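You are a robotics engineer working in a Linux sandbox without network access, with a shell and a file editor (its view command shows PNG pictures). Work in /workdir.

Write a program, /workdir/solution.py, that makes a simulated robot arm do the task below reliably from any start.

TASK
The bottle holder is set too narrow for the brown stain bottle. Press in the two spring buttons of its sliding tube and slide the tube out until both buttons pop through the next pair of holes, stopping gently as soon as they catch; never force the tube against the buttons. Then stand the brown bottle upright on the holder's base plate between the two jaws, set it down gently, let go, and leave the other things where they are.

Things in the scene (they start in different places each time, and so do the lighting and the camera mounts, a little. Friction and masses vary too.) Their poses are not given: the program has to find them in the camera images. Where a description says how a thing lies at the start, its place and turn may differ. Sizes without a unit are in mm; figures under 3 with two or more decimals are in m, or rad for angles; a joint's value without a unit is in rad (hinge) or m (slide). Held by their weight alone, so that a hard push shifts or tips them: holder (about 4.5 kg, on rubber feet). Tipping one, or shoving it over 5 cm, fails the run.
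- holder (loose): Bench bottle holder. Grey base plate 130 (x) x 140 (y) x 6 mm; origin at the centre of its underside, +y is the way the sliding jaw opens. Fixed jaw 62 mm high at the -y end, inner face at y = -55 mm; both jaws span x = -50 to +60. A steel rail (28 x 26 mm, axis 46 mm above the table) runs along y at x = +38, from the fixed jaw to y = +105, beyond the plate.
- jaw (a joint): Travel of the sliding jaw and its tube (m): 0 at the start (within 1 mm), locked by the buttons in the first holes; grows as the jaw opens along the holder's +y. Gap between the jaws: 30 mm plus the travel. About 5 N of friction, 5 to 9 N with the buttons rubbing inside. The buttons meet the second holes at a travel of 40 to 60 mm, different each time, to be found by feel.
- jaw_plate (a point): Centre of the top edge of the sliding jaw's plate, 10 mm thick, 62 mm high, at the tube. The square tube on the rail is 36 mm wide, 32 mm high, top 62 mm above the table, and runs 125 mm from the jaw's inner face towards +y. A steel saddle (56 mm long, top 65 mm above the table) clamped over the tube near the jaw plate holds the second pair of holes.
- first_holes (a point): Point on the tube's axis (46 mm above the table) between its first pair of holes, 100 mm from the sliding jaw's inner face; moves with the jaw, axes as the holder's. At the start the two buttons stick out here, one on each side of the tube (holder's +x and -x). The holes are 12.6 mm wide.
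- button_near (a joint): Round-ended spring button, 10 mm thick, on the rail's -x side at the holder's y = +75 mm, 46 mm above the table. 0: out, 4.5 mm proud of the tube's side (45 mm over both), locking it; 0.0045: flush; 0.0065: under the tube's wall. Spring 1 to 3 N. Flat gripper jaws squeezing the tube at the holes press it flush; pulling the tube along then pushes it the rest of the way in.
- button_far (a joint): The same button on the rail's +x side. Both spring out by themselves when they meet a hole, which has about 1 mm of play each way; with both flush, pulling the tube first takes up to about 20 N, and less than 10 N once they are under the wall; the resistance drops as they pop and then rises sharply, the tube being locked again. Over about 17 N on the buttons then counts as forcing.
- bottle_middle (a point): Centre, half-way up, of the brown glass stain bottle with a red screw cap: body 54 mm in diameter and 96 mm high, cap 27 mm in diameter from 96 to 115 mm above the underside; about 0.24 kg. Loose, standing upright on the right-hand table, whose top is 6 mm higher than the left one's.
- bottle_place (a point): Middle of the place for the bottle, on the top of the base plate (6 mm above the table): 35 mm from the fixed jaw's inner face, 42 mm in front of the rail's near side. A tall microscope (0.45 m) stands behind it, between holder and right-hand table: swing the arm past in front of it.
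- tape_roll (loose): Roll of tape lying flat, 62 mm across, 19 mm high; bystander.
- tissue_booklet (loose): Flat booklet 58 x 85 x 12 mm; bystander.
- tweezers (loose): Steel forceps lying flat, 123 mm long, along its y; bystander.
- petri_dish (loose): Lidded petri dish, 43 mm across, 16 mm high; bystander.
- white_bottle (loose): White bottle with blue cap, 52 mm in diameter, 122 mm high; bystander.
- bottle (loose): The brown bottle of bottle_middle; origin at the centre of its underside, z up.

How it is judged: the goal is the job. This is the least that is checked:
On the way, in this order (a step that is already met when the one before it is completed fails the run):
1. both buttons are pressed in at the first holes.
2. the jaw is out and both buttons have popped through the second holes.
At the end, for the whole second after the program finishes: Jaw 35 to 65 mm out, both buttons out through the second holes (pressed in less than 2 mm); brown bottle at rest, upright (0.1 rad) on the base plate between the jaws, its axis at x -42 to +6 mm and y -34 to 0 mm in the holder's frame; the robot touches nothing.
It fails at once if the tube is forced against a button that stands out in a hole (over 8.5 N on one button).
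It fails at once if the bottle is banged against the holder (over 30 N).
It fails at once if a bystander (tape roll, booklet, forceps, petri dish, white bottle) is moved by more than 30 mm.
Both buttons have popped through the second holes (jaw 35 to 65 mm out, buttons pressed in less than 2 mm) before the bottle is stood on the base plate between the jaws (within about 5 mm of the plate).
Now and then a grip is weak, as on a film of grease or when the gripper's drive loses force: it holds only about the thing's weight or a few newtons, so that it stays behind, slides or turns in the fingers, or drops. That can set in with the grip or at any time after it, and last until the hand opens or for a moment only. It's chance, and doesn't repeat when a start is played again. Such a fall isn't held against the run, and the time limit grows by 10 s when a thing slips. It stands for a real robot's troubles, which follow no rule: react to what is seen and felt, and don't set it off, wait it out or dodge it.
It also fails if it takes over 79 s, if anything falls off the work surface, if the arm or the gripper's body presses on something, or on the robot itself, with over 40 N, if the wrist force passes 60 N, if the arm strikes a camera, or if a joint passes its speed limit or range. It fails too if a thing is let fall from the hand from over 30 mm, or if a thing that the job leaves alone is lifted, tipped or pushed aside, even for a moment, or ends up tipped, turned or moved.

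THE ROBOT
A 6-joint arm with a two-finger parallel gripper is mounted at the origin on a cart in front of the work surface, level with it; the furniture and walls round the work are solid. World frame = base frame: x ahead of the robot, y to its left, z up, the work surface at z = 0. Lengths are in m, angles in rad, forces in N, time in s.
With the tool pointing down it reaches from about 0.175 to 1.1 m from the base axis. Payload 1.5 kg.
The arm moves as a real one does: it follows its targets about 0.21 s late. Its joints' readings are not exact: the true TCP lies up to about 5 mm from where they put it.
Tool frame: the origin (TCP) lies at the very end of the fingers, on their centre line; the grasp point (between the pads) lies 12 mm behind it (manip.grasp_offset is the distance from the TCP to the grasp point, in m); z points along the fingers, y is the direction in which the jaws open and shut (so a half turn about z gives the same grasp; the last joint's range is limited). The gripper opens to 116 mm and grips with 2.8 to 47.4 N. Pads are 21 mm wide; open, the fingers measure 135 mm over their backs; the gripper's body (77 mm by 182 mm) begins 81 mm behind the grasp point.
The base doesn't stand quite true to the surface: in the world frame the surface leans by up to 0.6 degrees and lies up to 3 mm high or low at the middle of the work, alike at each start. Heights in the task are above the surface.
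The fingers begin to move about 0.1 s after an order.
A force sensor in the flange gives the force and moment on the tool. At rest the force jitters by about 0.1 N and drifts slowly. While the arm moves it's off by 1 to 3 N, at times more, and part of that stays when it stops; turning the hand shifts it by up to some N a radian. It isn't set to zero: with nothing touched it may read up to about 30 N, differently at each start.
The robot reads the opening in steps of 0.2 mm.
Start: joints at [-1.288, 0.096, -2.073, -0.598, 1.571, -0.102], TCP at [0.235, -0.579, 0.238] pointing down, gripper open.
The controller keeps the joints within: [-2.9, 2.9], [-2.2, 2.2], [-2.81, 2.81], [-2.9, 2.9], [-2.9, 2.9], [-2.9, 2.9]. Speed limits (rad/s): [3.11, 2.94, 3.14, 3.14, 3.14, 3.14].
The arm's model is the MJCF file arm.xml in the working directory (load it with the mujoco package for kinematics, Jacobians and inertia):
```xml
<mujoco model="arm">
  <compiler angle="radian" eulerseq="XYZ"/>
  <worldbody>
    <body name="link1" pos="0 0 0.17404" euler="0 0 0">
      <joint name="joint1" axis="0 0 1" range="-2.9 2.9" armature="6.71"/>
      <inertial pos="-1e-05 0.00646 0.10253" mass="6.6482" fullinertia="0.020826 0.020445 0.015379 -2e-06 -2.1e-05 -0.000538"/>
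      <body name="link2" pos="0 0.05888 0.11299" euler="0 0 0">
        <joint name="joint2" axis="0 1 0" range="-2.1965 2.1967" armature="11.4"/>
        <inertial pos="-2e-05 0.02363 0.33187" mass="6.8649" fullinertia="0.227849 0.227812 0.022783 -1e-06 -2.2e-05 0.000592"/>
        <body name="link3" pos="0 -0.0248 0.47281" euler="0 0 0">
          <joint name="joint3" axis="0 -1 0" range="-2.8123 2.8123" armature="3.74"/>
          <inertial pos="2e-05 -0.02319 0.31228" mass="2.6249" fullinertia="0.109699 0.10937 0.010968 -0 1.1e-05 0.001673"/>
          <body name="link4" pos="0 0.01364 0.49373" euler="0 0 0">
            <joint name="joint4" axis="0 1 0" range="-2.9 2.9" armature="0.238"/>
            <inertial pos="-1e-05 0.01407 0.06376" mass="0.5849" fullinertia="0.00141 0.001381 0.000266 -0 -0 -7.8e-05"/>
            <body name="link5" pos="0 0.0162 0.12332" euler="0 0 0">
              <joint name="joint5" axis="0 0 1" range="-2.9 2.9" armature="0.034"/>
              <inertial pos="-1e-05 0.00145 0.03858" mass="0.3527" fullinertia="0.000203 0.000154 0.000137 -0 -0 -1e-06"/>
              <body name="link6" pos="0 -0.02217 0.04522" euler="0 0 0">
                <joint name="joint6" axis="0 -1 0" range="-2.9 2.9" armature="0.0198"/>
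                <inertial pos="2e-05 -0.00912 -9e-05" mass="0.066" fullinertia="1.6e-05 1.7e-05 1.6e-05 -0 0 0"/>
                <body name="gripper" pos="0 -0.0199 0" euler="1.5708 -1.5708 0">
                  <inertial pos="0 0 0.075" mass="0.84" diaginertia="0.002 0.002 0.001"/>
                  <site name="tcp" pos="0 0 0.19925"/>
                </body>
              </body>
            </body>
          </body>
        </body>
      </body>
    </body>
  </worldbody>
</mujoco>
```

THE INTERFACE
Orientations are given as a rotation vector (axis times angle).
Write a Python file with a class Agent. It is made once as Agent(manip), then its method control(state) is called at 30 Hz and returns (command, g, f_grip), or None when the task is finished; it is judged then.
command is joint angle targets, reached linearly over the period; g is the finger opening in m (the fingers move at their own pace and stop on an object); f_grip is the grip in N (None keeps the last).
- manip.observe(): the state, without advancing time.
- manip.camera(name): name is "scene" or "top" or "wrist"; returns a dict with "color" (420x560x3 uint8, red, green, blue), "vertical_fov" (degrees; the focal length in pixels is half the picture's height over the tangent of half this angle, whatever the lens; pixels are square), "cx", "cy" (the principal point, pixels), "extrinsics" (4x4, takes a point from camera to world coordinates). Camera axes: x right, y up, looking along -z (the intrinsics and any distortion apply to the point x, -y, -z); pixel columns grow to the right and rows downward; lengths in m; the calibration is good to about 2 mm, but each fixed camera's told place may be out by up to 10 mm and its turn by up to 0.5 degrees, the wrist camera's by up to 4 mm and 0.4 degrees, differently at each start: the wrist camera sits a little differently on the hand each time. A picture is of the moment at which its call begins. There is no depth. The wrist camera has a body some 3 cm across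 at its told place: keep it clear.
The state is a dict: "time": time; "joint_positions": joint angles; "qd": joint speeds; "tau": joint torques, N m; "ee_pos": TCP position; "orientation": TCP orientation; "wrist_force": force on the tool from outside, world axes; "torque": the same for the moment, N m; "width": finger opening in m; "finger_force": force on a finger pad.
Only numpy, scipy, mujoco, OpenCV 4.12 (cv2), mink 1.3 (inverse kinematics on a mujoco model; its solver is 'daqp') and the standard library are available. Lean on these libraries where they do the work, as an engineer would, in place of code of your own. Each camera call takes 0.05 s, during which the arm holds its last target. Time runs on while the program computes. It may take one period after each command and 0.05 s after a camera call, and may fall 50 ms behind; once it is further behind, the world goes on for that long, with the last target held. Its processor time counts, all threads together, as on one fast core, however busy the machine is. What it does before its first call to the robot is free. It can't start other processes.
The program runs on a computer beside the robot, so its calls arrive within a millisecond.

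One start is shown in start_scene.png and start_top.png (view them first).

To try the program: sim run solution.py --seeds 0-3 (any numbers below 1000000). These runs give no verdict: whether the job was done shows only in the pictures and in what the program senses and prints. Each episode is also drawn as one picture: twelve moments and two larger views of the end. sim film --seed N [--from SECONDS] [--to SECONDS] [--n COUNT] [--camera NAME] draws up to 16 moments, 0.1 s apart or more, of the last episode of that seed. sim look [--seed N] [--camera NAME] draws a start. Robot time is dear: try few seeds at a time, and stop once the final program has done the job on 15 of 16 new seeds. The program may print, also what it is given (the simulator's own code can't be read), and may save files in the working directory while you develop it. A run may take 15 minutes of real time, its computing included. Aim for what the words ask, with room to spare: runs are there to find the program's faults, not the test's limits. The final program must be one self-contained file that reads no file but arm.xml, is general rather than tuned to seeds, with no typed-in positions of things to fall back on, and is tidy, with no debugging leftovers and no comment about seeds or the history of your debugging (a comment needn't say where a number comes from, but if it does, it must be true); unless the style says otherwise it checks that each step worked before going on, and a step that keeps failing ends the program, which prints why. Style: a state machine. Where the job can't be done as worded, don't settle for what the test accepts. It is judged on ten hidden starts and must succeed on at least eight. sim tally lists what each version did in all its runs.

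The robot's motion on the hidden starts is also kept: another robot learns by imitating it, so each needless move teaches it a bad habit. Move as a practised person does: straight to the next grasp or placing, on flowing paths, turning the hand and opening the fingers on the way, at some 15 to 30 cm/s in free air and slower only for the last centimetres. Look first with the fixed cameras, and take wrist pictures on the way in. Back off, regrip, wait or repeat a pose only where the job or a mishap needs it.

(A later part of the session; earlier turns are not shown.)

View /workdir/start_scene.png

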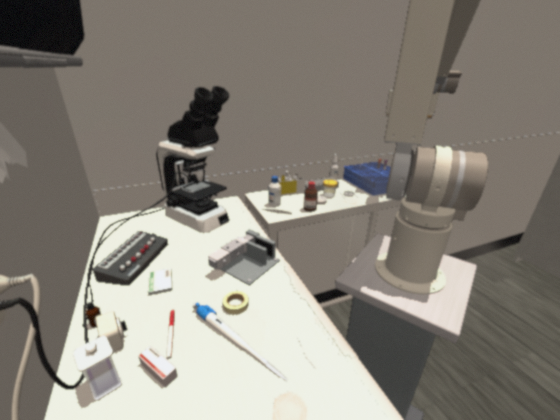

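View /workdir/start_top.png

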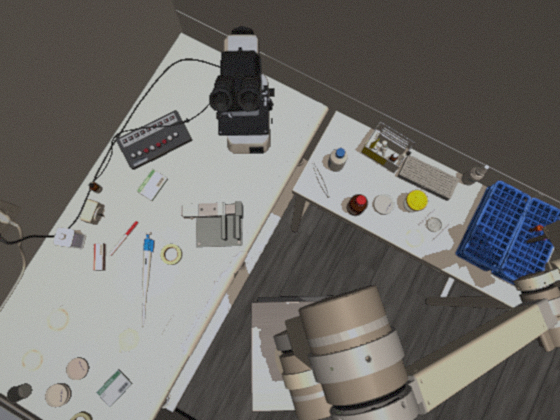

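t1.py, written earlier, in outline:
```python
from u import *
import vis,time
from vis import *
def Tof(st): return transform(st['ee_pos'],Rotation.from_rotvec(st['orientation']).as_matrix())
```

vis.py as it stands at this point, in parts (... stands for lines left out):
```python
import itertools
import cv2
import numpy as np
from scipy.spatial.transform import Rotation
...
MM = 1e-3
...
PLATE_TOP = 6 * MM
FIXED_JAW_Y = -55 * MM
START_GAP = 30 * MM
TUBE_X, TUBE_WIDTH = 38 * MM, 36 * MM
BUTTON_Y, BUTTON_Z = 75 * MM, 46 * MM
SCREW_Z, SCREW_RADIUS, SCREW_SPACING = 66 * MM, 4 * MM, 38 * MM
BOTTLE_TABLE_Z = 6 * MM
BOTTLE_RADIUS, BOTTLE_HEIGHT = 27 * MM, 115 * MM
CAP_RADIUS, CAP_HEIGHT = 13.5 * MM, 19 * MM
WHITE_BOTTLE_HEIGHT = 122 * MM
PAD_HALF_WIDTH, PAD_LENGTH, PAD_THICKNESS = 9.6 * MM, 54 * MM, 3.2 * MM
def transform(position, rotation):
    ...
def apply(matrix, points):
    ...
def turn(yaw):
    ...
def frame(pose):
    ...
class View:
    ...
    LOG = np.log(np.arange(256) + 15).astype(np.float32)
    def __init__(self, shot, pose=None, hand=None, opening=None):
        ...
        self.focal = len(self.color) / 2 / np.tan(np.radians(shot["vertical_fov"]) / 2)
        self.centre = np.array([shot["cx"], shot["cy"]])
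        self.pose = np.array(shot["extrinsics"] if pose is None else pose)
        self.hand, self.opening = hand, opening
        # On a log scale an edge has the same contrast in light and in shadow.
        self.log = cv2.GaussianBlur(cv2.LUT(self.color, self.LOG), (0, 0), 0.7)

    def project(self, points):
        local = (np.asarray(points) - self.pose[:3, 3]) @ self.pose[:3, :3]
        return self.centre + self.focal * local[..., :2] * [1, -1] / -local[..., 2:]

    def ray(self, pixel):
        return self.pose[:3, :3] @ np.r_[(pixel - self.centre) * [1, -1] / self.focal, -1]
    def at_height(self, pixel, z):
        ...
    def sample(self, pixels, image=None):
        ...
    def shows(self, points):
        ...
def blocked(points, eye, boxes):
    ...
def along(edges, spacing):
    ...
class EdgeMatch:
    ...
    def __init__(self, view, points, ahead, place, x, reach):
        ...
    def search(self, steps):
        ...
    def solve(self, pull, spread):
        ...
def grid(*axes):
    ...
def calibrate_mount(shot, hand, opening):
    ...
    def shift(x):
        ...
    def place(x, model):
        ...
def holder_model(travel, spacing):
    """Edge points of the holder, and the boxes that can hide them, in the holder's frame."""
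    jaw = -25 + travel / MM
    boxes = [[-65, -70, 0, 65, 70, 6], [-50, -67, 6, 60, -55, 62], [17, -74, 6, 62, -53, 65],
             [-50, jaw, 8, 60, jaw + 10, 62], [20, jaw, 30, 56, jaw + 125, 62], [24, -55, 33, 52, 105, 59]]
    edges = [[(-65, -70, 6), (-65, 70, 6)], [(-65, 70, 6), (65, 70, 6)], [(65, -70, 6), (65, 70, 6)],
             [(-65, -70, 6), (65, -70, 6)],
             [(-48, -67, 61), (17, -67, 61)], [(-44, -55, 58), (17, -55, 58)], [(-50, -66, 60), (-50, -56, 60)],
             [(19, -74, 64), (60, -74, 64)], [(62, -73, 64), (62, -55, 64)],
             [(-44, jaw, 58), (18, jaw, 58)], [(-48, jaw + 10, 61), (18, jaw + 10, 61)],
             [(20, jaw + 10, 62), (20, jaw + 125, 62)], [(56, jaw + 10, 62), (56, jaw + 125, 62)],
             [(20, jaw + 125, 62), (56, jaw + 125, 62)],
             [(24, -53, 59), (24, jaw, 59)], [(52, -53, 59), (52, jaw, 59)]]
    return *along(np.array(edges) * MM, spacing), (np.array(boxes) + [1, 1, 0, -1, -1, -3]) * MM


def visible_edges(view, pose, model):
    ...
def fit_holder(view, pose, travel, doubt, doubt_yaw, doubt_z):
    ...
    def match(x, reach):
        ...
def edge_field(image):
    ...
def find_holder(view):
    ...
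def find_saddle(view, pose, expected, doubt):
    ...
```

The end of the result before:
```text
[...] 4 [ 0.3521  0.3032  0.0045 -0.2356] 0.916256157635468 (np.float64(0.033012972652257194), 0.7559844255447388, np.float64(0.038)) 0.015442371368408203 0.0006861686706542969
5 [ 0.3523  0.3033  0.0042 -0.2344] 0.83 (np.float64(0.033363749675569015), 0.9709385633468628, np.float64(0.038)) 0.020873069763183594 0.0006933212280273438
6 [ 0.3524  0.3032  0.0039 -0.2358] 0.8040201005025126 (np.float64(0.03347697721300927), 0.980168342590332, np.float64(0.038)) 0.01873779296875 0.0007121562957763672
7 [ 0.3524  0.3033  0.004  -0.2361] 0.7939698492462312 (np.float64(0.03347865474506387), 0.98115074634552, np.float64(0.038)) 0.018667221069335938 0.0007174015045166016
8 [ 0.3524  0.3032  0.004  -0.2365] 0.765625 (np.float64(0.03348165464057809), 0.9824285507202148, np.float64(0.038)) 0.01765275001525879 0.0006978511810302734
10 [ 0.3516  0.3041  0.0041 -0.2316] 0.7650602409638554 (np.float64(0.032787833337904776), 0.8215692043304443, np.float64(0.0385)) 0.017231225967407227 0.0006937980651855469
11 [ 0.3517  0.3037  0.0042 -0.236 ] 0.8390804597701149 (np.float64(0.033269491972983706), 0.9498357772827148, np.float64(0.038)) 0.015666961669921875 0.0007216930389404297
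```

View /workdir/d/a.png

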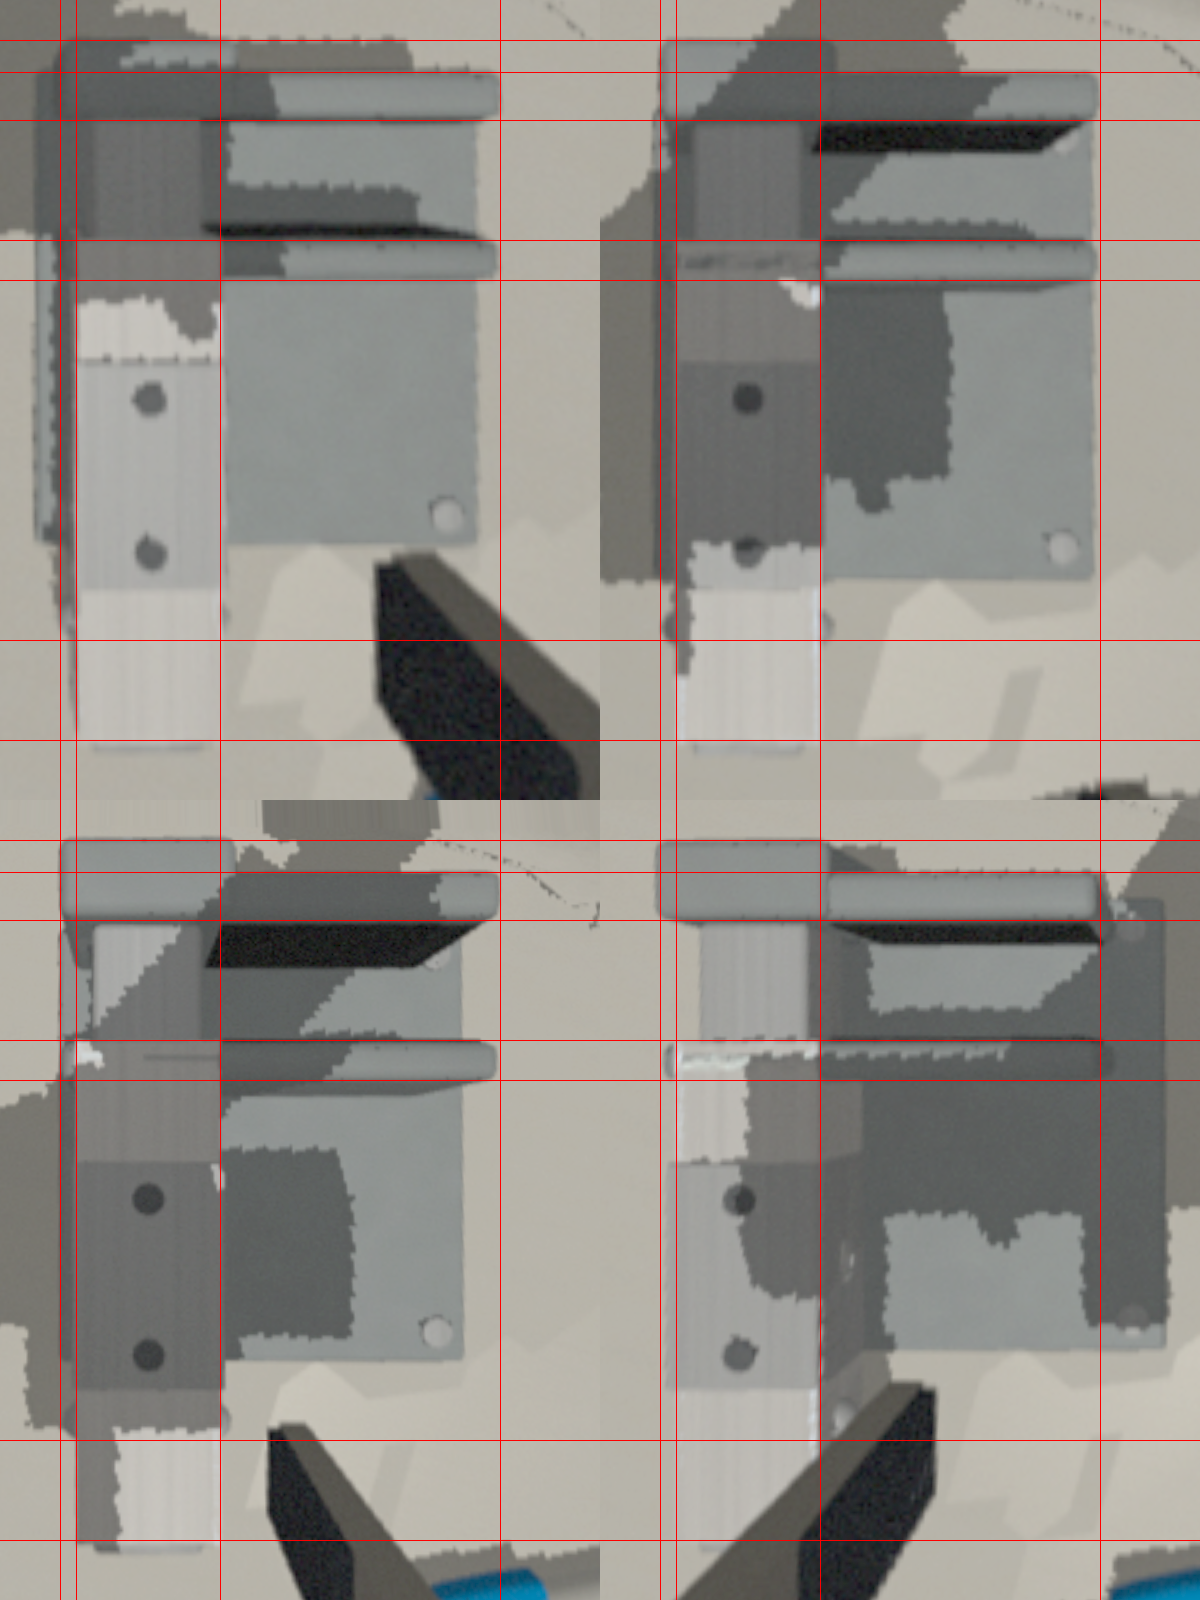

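```bash
cd /workdir; python - <<'E'
s=open('vis.py').read()
s=s.replace("[17, -74, 6, 62, -53, 65]","[16, -75, 6, 60, -55, 62]").replace("[(19, -74, 64), (60, -74, 64)], [(62, -73, 64), (62, -55, 64)]","[(18, -75, 61), (58, -75, 61)], [(60, -73, 61), (60, -56, 61)]")
s=s.replace("(-44, -55, 58), (17, -55, 58)","(-44, -55, 59), (17, -55, 59)").replace("(-44, jaw, 58), (18, jaw, 58)","(-44, jaw, 59), (18, jaw, 59)")
s+='''

# ---------------------------------------------------------------- the bottles

def red(color):
    r, g, b = np.moveaxis(color.astype(np.float32), -1, 0)
    return (r > 35) & (r > 1.6 * b) & (r > 1.9 * g) & (r - 2 * g + b > 0.55 * r)


def brown(color):
    r, g, b = np.moveaxis(color.astype(np.float32), -1, 0)
    return (r < 130) & (r > 1.25 * g) & (r > 1.4 * b)


def blue(color):
    r, g, b = np.moveaxis(color.astype(np.float32), -1, 0)
    return (b > 60) & (b > 1.5 * r) & (b > 1.15 * g)


def blobs(mask):
    """Centre and area of each blob of a mask."""
    _, _, stats, centres = cv2.connectedComponentsWithStats(mask.astype(np.uint8))
    return list(zip(centres[1:], stats[1:, cv2.CC_STAT_AREA]))


def outline(view, top, radius, height, axis=(0, 0, 1)):
    """Silhouette of a cylinder, given the centre of its top."""
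    angles = np.linspace(0, 2 * np.pi, 32, endpoint=False)
    rim = top + radius * np.c_[np.cos(angles), np.sin(angles), 0 * angles]
    return cv2.convexHull(view.project(np.vstack([rim, rim - [0, 0, height]])).astype(np.float32))


def centre_and_area(hull):
    moments = cv2.moments(hull)
    return np.array([moments["m10"], moments["m01"]]) / moments["m00"], moments["m00"]


def caps(view, mask, z):
    """Tops of the bottle caps at height z that the blobs of a mask could be."""
    for centre, area in blobs(mask):
        if area > 20:
            top = view.at_height(centre, z - CAP_HEIGHT / 2) + [0, 0, CAP_HEIGHT / 2]
            ratio = area / centre_and_area(outline(view, top, CAP_RADIUS, CAP_HEIGHT))[1]
            if 0.45 < ratio < 1.7:
                yield top, ratio


def find_bottle(view, z):
    """Underside of the standing bottle that has a red cap on a brown body, or None."""
    color = cv2.blur(view.color, (2, 2)) if 0 else view.color
    best, found = 0.3, None
    for top, ratio in caps(view, red(color), z + BOTTLE_HEIGHT):
        body = np.zeros(color.shape[:2], np.uint8)
        hull = outline(view, top - [0, 0, 30 * MM], BOTTLE_RADIUS, BOTTLE_HEIGHT - 30 * MM)
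        cv2.fillConvexPoly(body, np.rint(hull).astype(np.int32), 1)
        pixels = color[body > 0]
        share = np.mean(brown(pixels) | red(pixels))
        print('   cand',top,round(ratio,2),round(share,2))
        if share > best:
            best, found = share, top - [0, 0, BOTTLE_HEIGHT]
    return found
'''
open('vis.py','w').write(s)
E
cat > t3.py <<'E'
from t1 import *
ims=[]
for i in range(12):
    d=load(i);v=View(d['top']);b=find_bottle(v,.006);w=[(t,r) for t,r in caps(v,blue(v.color),.128) if np.linalg.norm(t-b)<.4];print(i,b,w,[np.linalg.norm((t-b)[:2]) for t,r in w])
    xs=np.arange(.75,.35,-.001);ys=np.arange(.05,-.4,-.001)
    im=v.sample(v.project(grid(xs,ys,.006).reshape(len(ys),len(xs),3).transpose(1,0,2)),v.color)[:,:,::-1].copy()
    for q in [b]+[t for t,r in w]:
        for r in(27,55): cv2.circle(im,(int((.05-q[1])*1000),int((.75-q[0])*1000)),r,(0,255,0))
    ims.append(im)
cv2.imwrite('d/a.png',np.vstack([np.hstack(ims[r*4:r*4+4]) for r in range(3)]))
d=load(0);M0,_=calibrate_mount(d['wrist'],Tof(d['st']),d['st']['width'])
log,p=pickle.load(open('d/ex.pkl','rb'))
V={}
for i in(0,12,13,14,15):
    c=p[i];H=Tof(c['st']);V[i]=v=View(c,H@M0,H,c['st']['width']);print(i,find_bottle(v,.008))
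cv2.imwrite('d/b.png',np.hstack([zoom(p[0],30,30,280,260,3),zoom(p[13],30,0,280,260,3)]))
E
python t3.py
```

View /workdir/d/a.png

View /workdir/d/b.png

```text
   cand [ 0.5031 -0.131   0.121 ] 1.0 0.72
0 [ 0.5031 -0.131   0.006 ] [(array([ 0.6893, -0.128 ,  0.128 ]), np.float64(0.7716640282408856))] [np.float64(0.18616927575876313)]
   cand [ 0.4716 -0.24    0.121 ] 0.89 0.64
1 [ 0.4716 -0.24    0.006 ] [(array([ 0.6313, -0.154 ,  0.128 ]), np.float64(0.6543128583873319))] [np.float64(0.18136778531102052)]
   cand [ 0.4371 -0.1667  0.121 ] 1.01 0.71
2 [ 0.4371 -0.1667  0.006 ] [(array([ 0.6318, -0.1613,  0.128 ]), np.float64(0.6962858279178281))] [np.float64(0.19478380984623503)]
   cand [ 0.5213 -0.117   0.121 ] 0.89 0.64
3 [ 0.5213 -0.117   0.006 ] [(array([ 0.6173, -0.1476,  0.128 ]), np.float64(0.7243954515198645))] [np.float64(0.10075490210480624)]
   cand [ 0.471  -0.2266  0.121 ] 0.92 0.64
4 [ 0.471  -0.2266  0.006 ] [(array([ 0.6095, -0.1111,  0.128 ]), np.float64(0.7338287048854516))] [np.float64(0.18036610212124418)]
   cand [ 0.5073 -0.1837  0.121 ] 0.97 0.6
5 [ 0.5073 -0.1837  0.006 ] [(array([ 0.631 , -0.1361,  0.128 ]), np.float64(0.6627389679948277))] [np.float64(0.13249315851124235)]
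   cand [ 0.5724 -0.0799  0.121 ] 0.65 0.23
Traceback (most recent call last):
  File "/workdir/t3.py", line 4, in <module>
    d=load(i);v=View(d['top']);b=find_bottle(v,.006);w=[(t,r) for t,r in caps(v,blue(v.color),.128) if np.linalg.norm(t-b)<.4];print(i,b,w,[np.linalg.norm((t-b)[:2]) for t,r in w])
                                                                                                                      ~^~
TypeError: unsupported operand type(s) for -: 'float' and 'NoneType'
```

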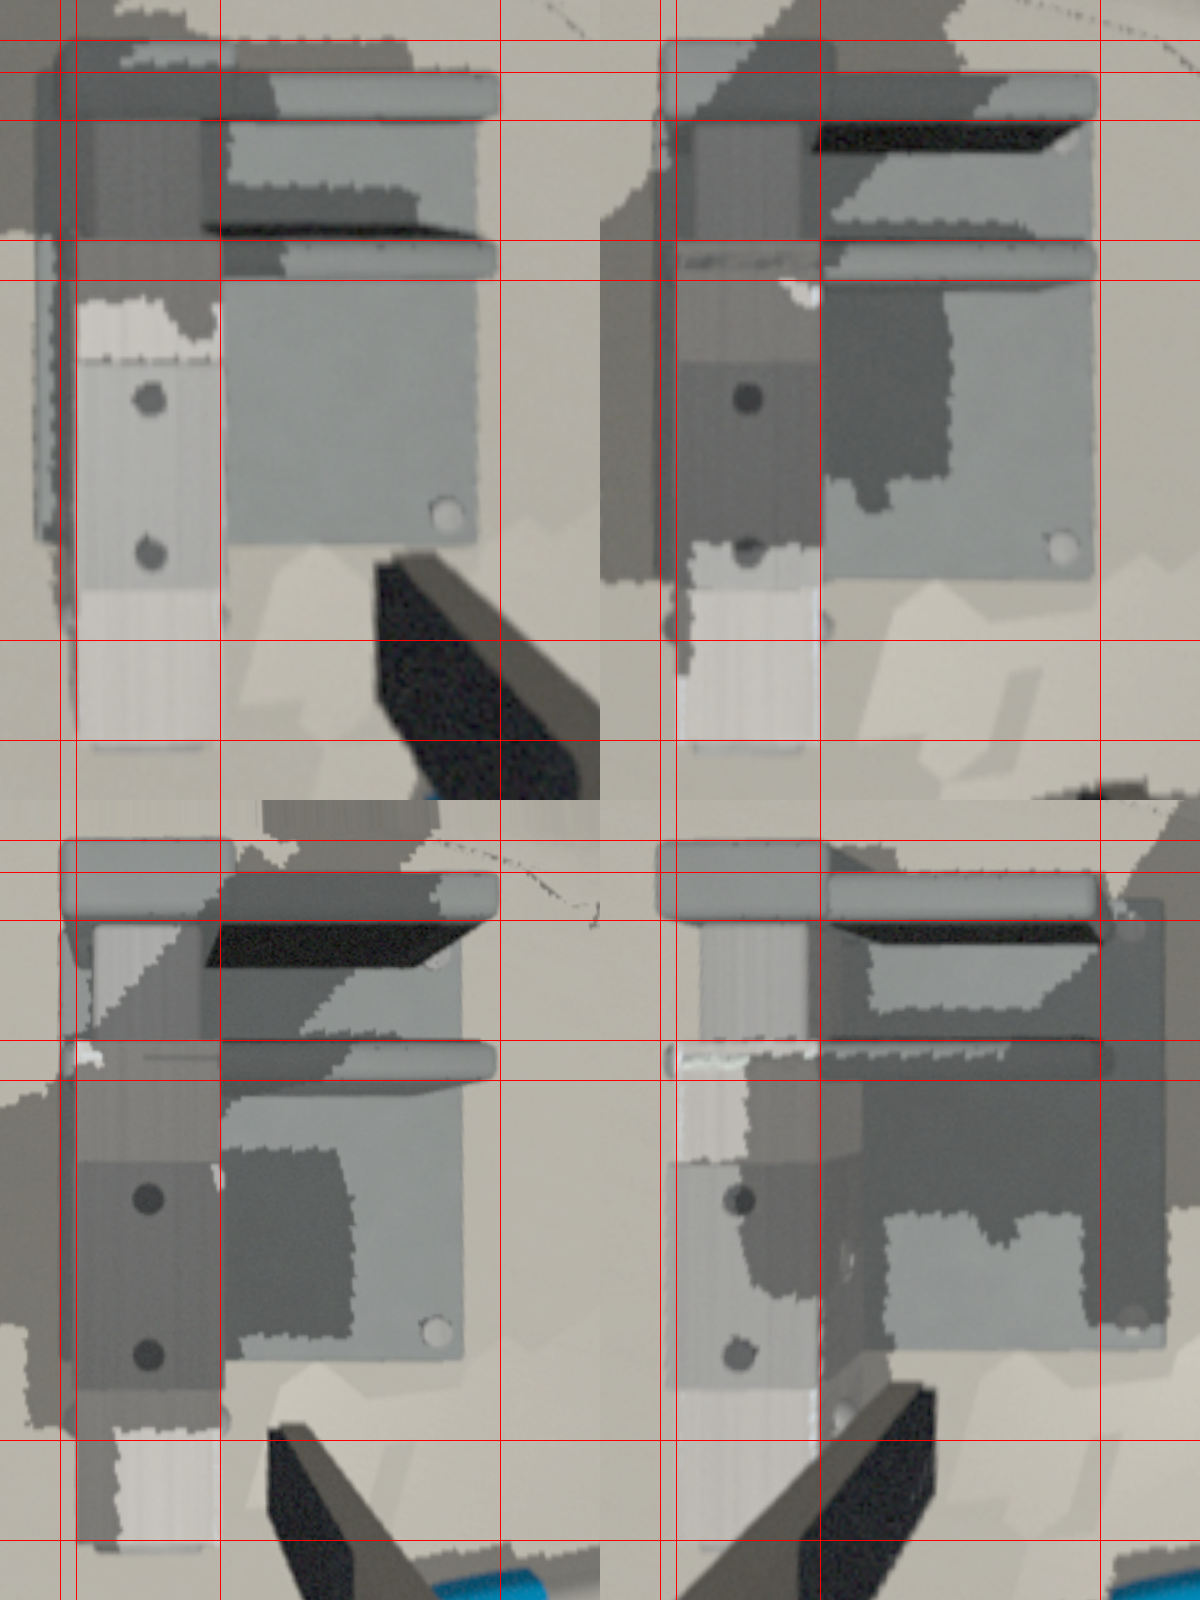

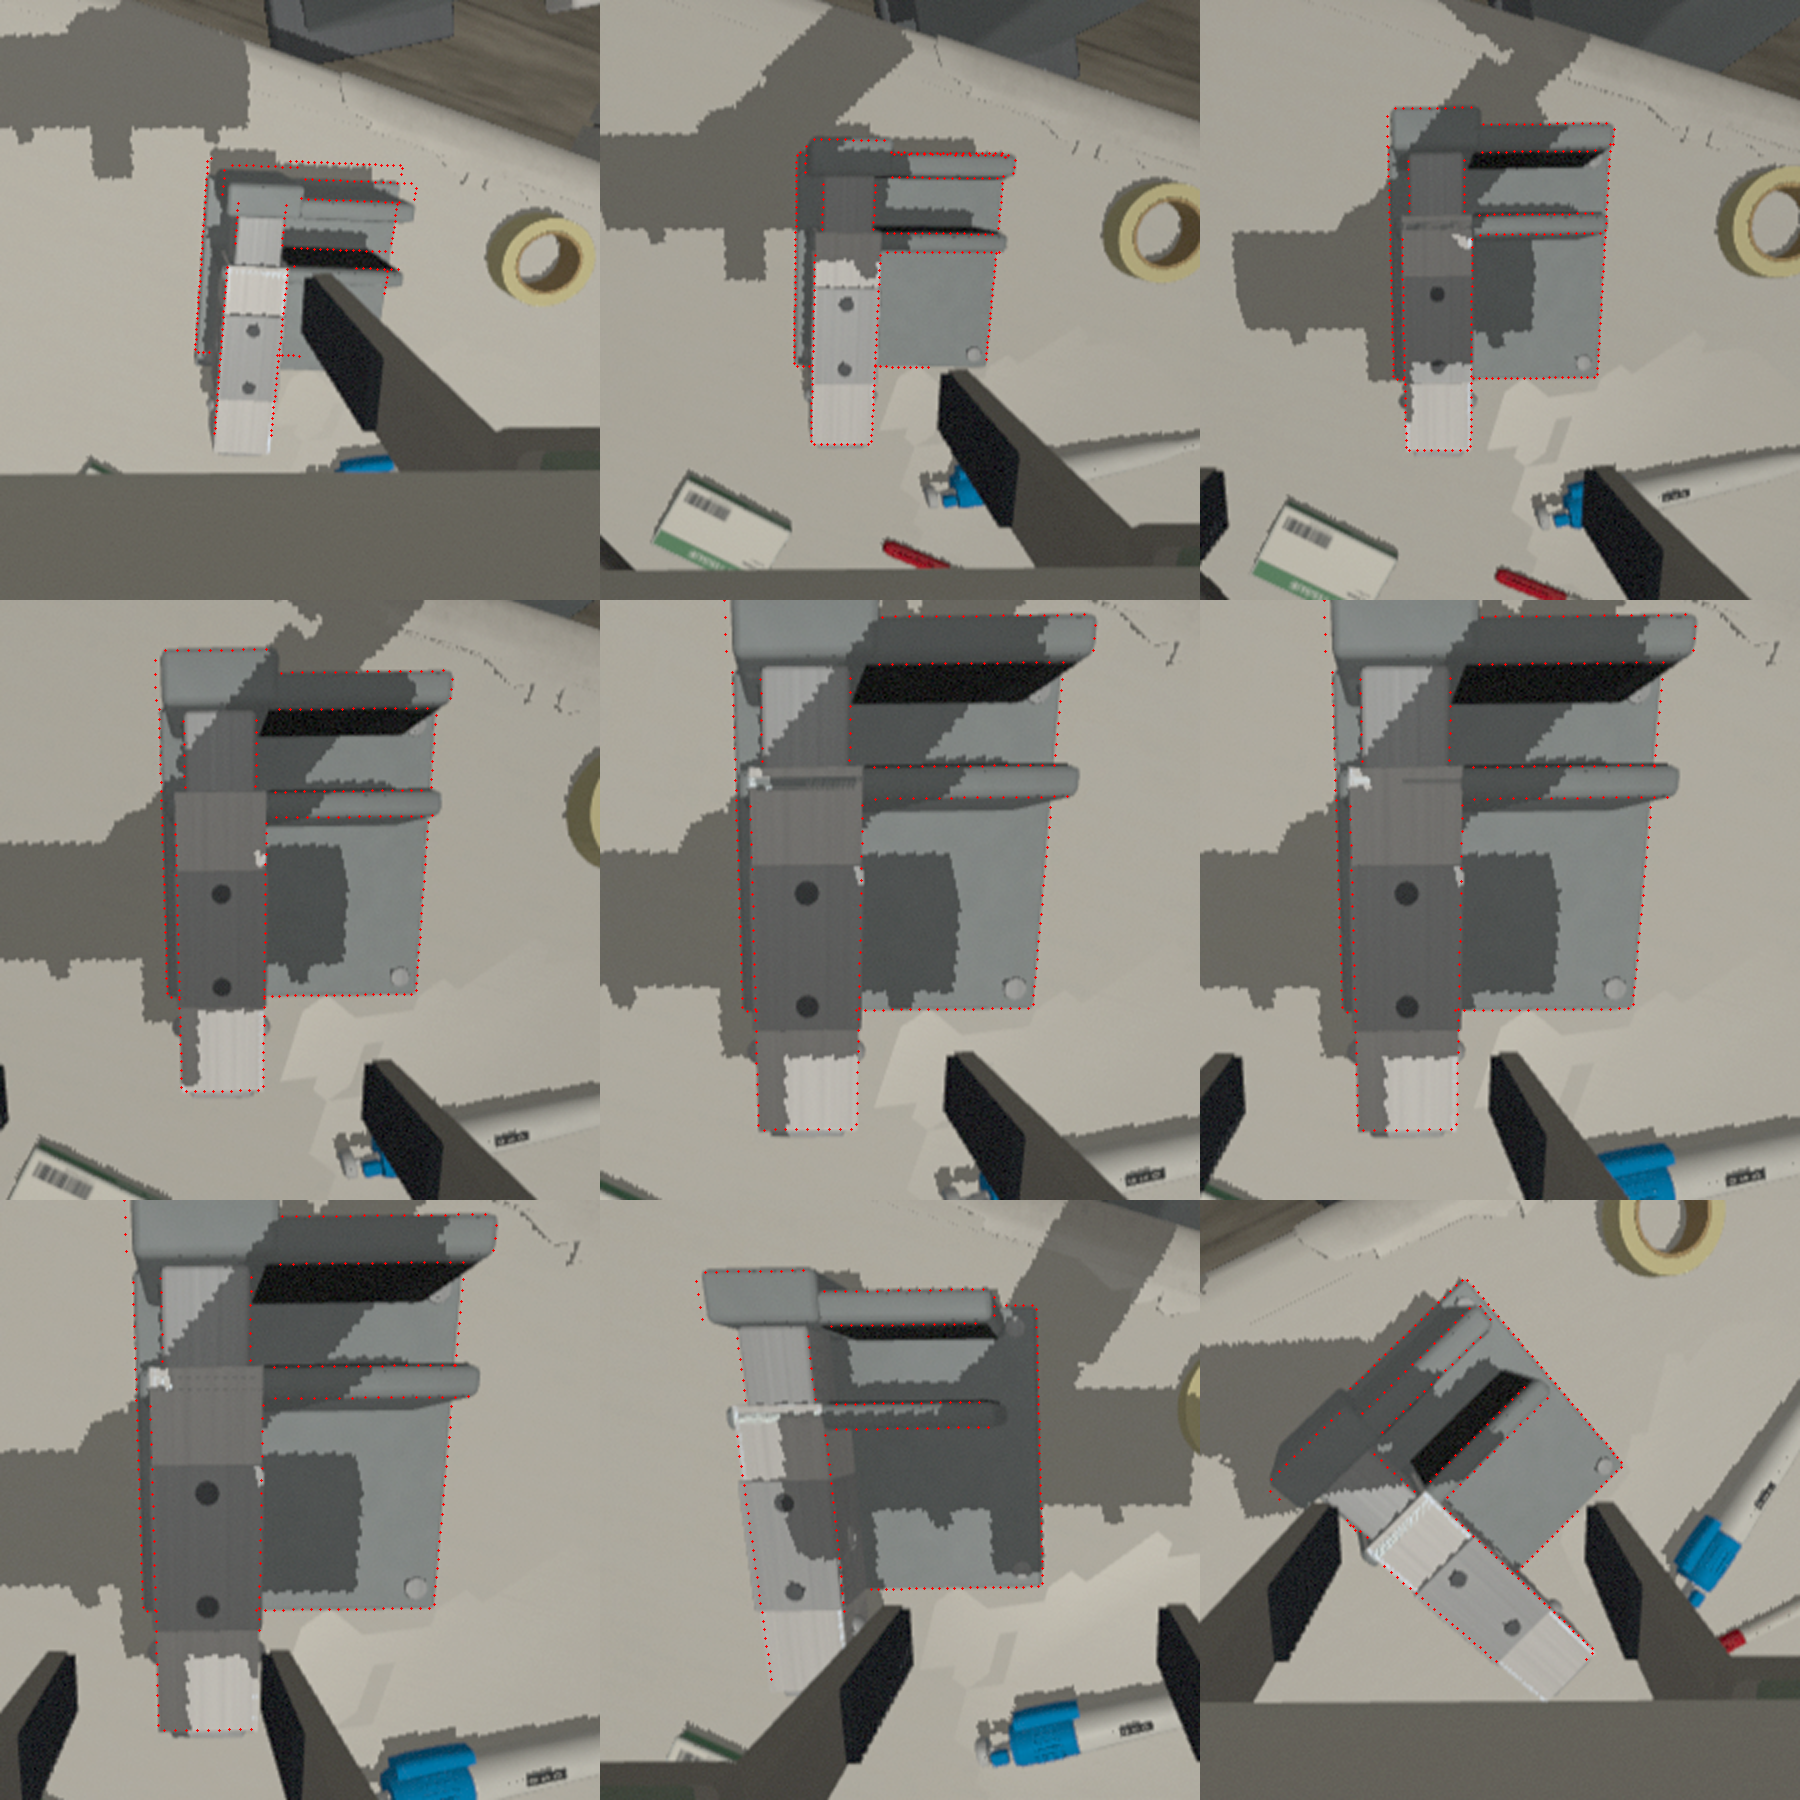

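```bash
cd /workdir; python - <<'E'
s=open('vis.py').read()
s=s.replace("""    def project(self, points):""","""    def balanced(self):
        \"\"\"The colours with the haze taken out and the white bench top made neutral.\"\"\"
        black, white = np.percentile(self.color[::4, ::4], [0.5, 93], axis=(0, 1))
        levels = (np.arange(256)[:, None] - 0.7 * black.min()) / (white - 0.7 * black.min()) * 200
        return cv2.LUT(self.color, levels.clip(0, 255).astype(np.uint8)[None])

    def project(self, points):""")
s=s.replace("cv2.blur(view.color, (2, 2)) if 0 else view.color","view.balanced()")
s=s.replace("(r > 35) & (r > 1.6 * b) & (r > 1.9 * g) & (r - 2 * g + b > 0.55 * r)","(r > 35) & (r > 1.5 * b) & (r > 1.8 * g) & (r - 2 * g + b > 0.5 * r)")
s=s.replace("(r > 1.25 * g) & (r > 1.4 * b)","(r > 1.2 * g) & (r > 1.3 * b)")
open('vis.py','w').write(s)
E
sed -i 's/blue(v.color)/blue(v.balanced())/' t3.py; python t3.py
```

View /workdir/d/a.png

View /workdir/d/b.png

```text
   cand [ 0.502  -0.1306  0.121 ] 1.13 0.73
   cand [0.3731 0.4892 0.121 ] 0.45 0.11
0 [ 0.502  -0.1306  0.006 ] [(array([ 0.6896, -0.1284,  0.128 ]), np.float64(0.8610455237227282))] [np.float64(0.18755284922587942)]
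   cand [ 0.4709 -0.2375  0.121 ] 1.19 0.65
1 [ 0.4709 -0.2375  0.006 ] [(array([ 0.6322, -0.1549,  0.128 ]), np.float64(0.7631259543940213))] [np.float64(0.18120466657808662)]
   cand [ 0.4363 -0.1655  0.121 ] 1.19 0.74
   cand [0.3728 0.4916 0.121 ] 0.5 0.11
2 [ 0.4363 -0.1655  0.006 ] [(array([ 0.632 , -0.1605,  0.128 ]), np.float64(0.7660723302406016))] [np.float64(0.1957348436297317)]
   cand [ 0.5205 -0.1162  0.121 ] 1.1 0.68
3 [ 0.5205 -0.1162  0.006 ] [(array([ 0.6171, -0.1476,  0.128 ]), np.float64(0.8279062151590694))] [np.float64(0.10162156854169689)]
   cand [ 0.4711 -0.2246  0.121 ] 1.14 0.72
   cand [0.3585 0.4876 0.121 ] 0.46 0.09
4 [ 0.4711 -0.2246  0.006 ] [(array([ 0.6099, -0.1112,  0.128 ]), np.float64(0.7115505461121847))] [np.float64(0.1792308498668446)]
   cand [ 0.506  -0.1832  0.121 ] 1.16 0.72
5 [ 0.506  -0.1832  0.006 ] [(array([ 0.6313, -0.1364,  0.128 ]), np.float64(0.6975604432496655))] [np.float64(0.1337450557551593)]
   cand [ 0.5716 -0.0795  0.121 ] 0.84 0.53
6 [ 0.5716 -0.0795  0.006 ] [(array([ 0.475 , -0.1206,  0.128 ]), np.float64(0.7443122270649345))] [np.float64(0.10498232128130192)]
   cand [ 0.5227 -0.202   0.121 ] 1.25 0.66
7 [ 0.5227 -0.202   0.006 ] [(array([ 0.6456, -0.1331,  0.128 ]), np.float64(0.687249946716749))] [np.float64(0.14083081854444504)]
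   cand [ 0.4526 -0.2087  0.121 ] 1.33 0.73
   cand [0.3641 0.4847 0.121 ] 0.48 0.09
8 [ 0.4526 -0.2087  0.006 ] [(array([ 0.6086, -0.1212,  0.128 ]), np.float64(0.6648111529972992))] [np.float64(0.1788634111957595)]
   cand [ 0.5548 -0.1318  0.121 ] 1.16 0.72
   cand [0.3744 0.4913 0.121 ] 0.46 0.11
9 [ 0.5548 -0.1318  0.006 ] [(array([ 0.6491, -0.1432,  0.128 ]), np.float64(0.6794966087843932))] [np.float64(0.09507767699544213)]
   cand [ 0.4959 -0.1507  0.121 ] 1.14 0.69
10 [ 0.4959 -0.1507  0.006 ] [(array([ 0.6172, -0.1512,  0.128 ]), np.float64(0.8290781887061908))] [np.float64(0.12137941908963372)]
   cand [ 0.5278 -0.1184  0.121 ] 1.14 0.61
   cand [0.3507 0.4857 0.121 ] 0.47 0.11
11 [ 0.5278 -0.1184  0.006 ] [(array([ 0.6334, -0.1638,  0.128 ]), np.float64(0.8409561690003952))] [np.float64(0.11500803285940647)]
   cand [ 0.4989 -0.1303  0.123 ] 0.95 0.71
0 [ 0.4989 -0.1303  0.008 ]
   cand [ 0.5004 -0.127   0.123 ] 1.03 0.87
12 [ 0.5004 -0.127   0.008 ]
   cand [ 0.5012 -0.1287  0.123 ] 1.08 0.82
13 [ 0.5012 -0.1287  0.008 ]
   cand [ 0.5013 -0.1297  0.123 ] 1.05 0.76
14 [ 0.5013 -0.1297  0.008 ]
   cand [ 0.5013 -0.1304  0.123 ] 1.03 0.78
15 [ 0.5013 -0.1304  0.008 ]
```

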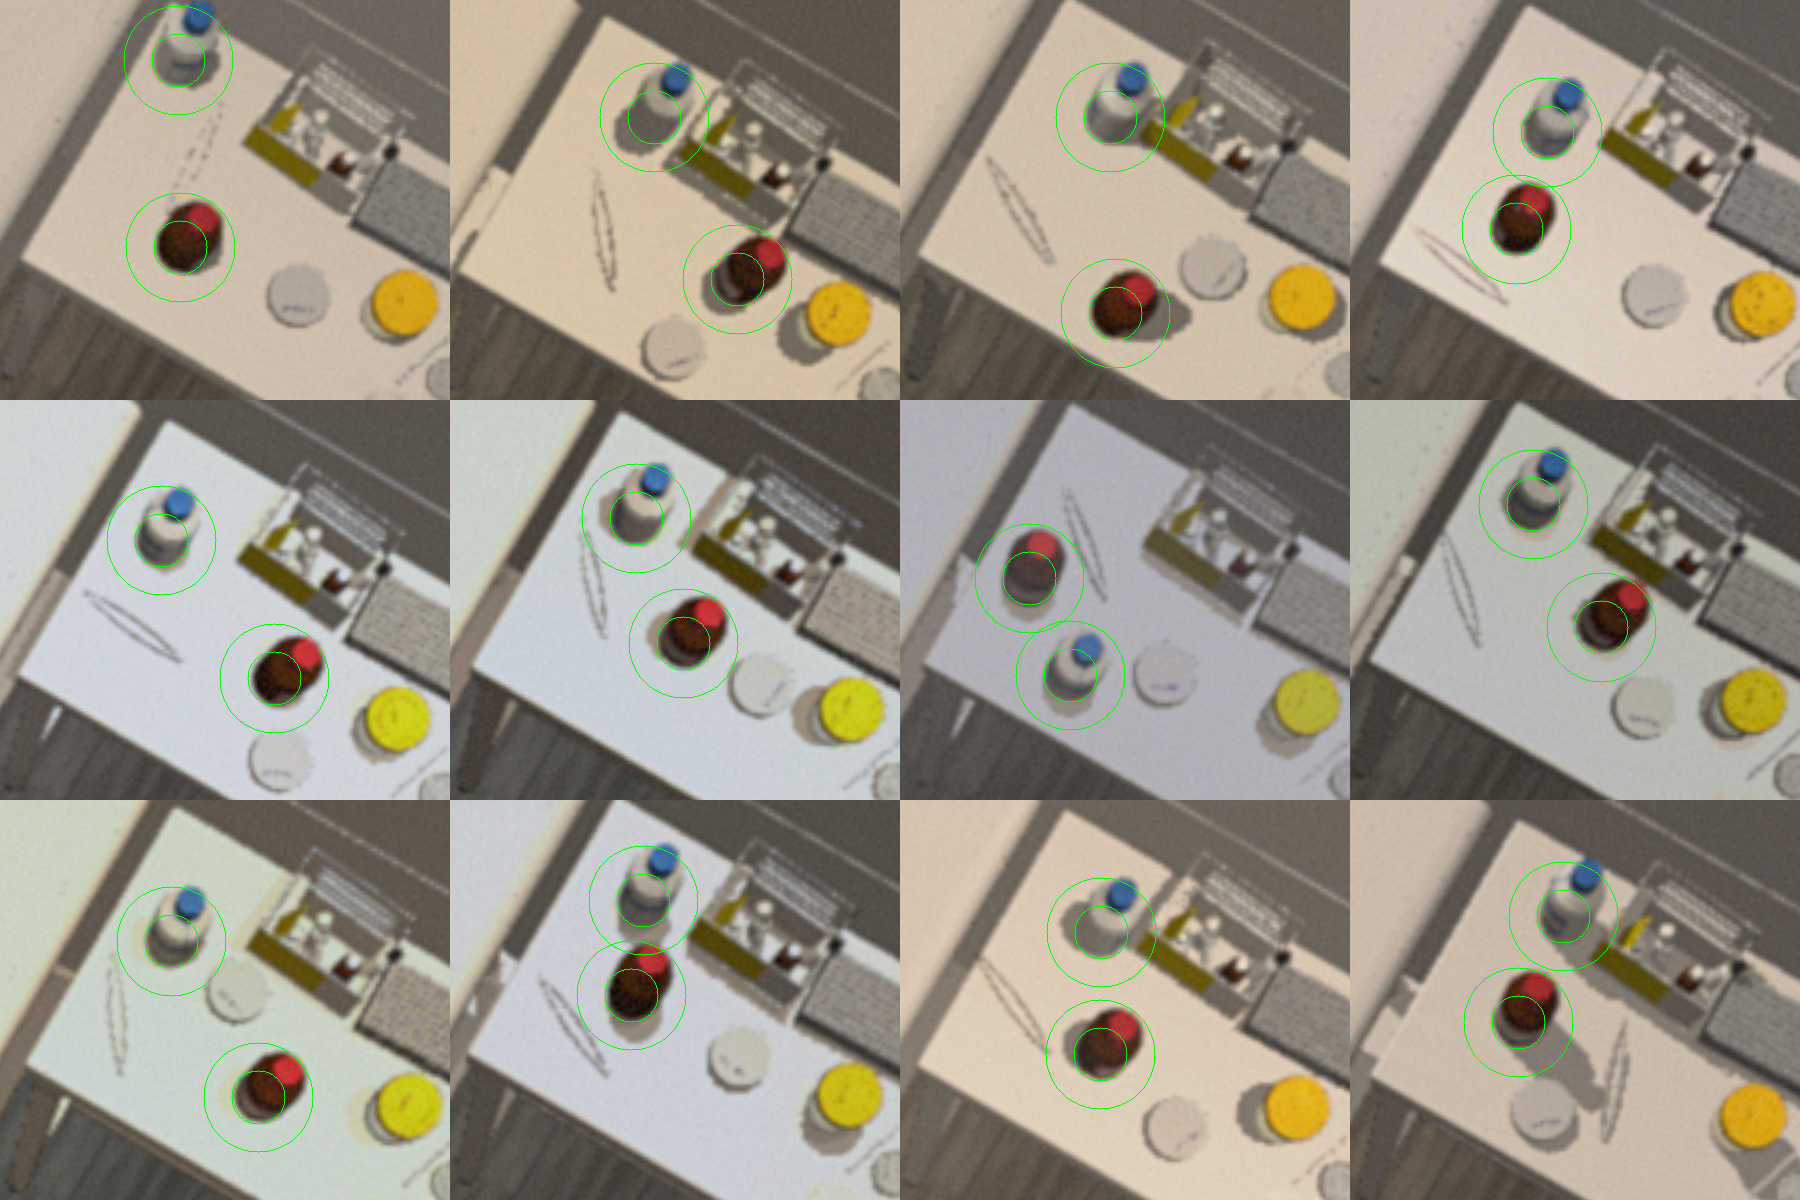

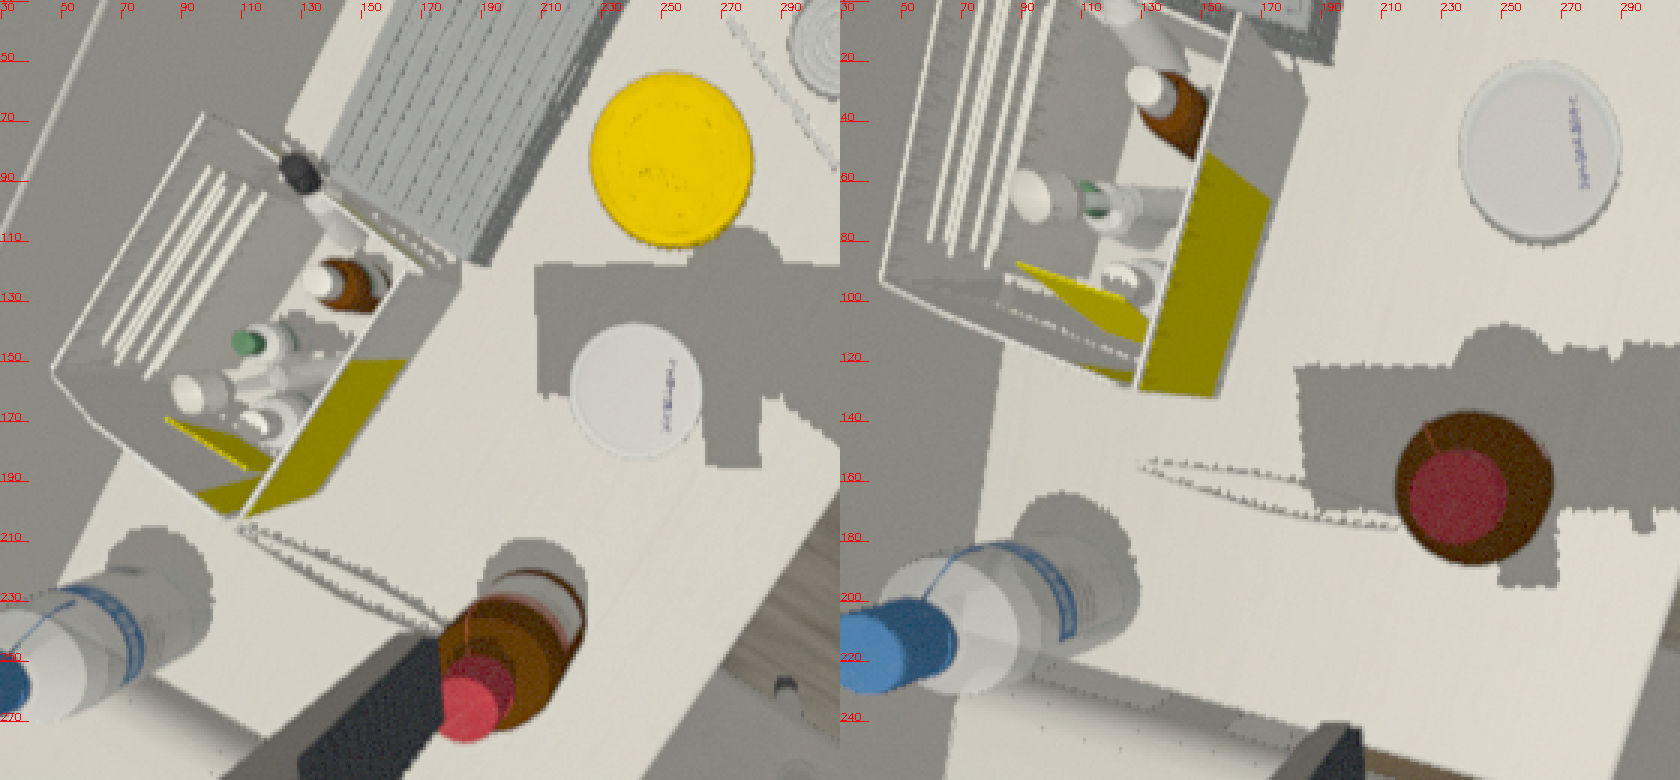

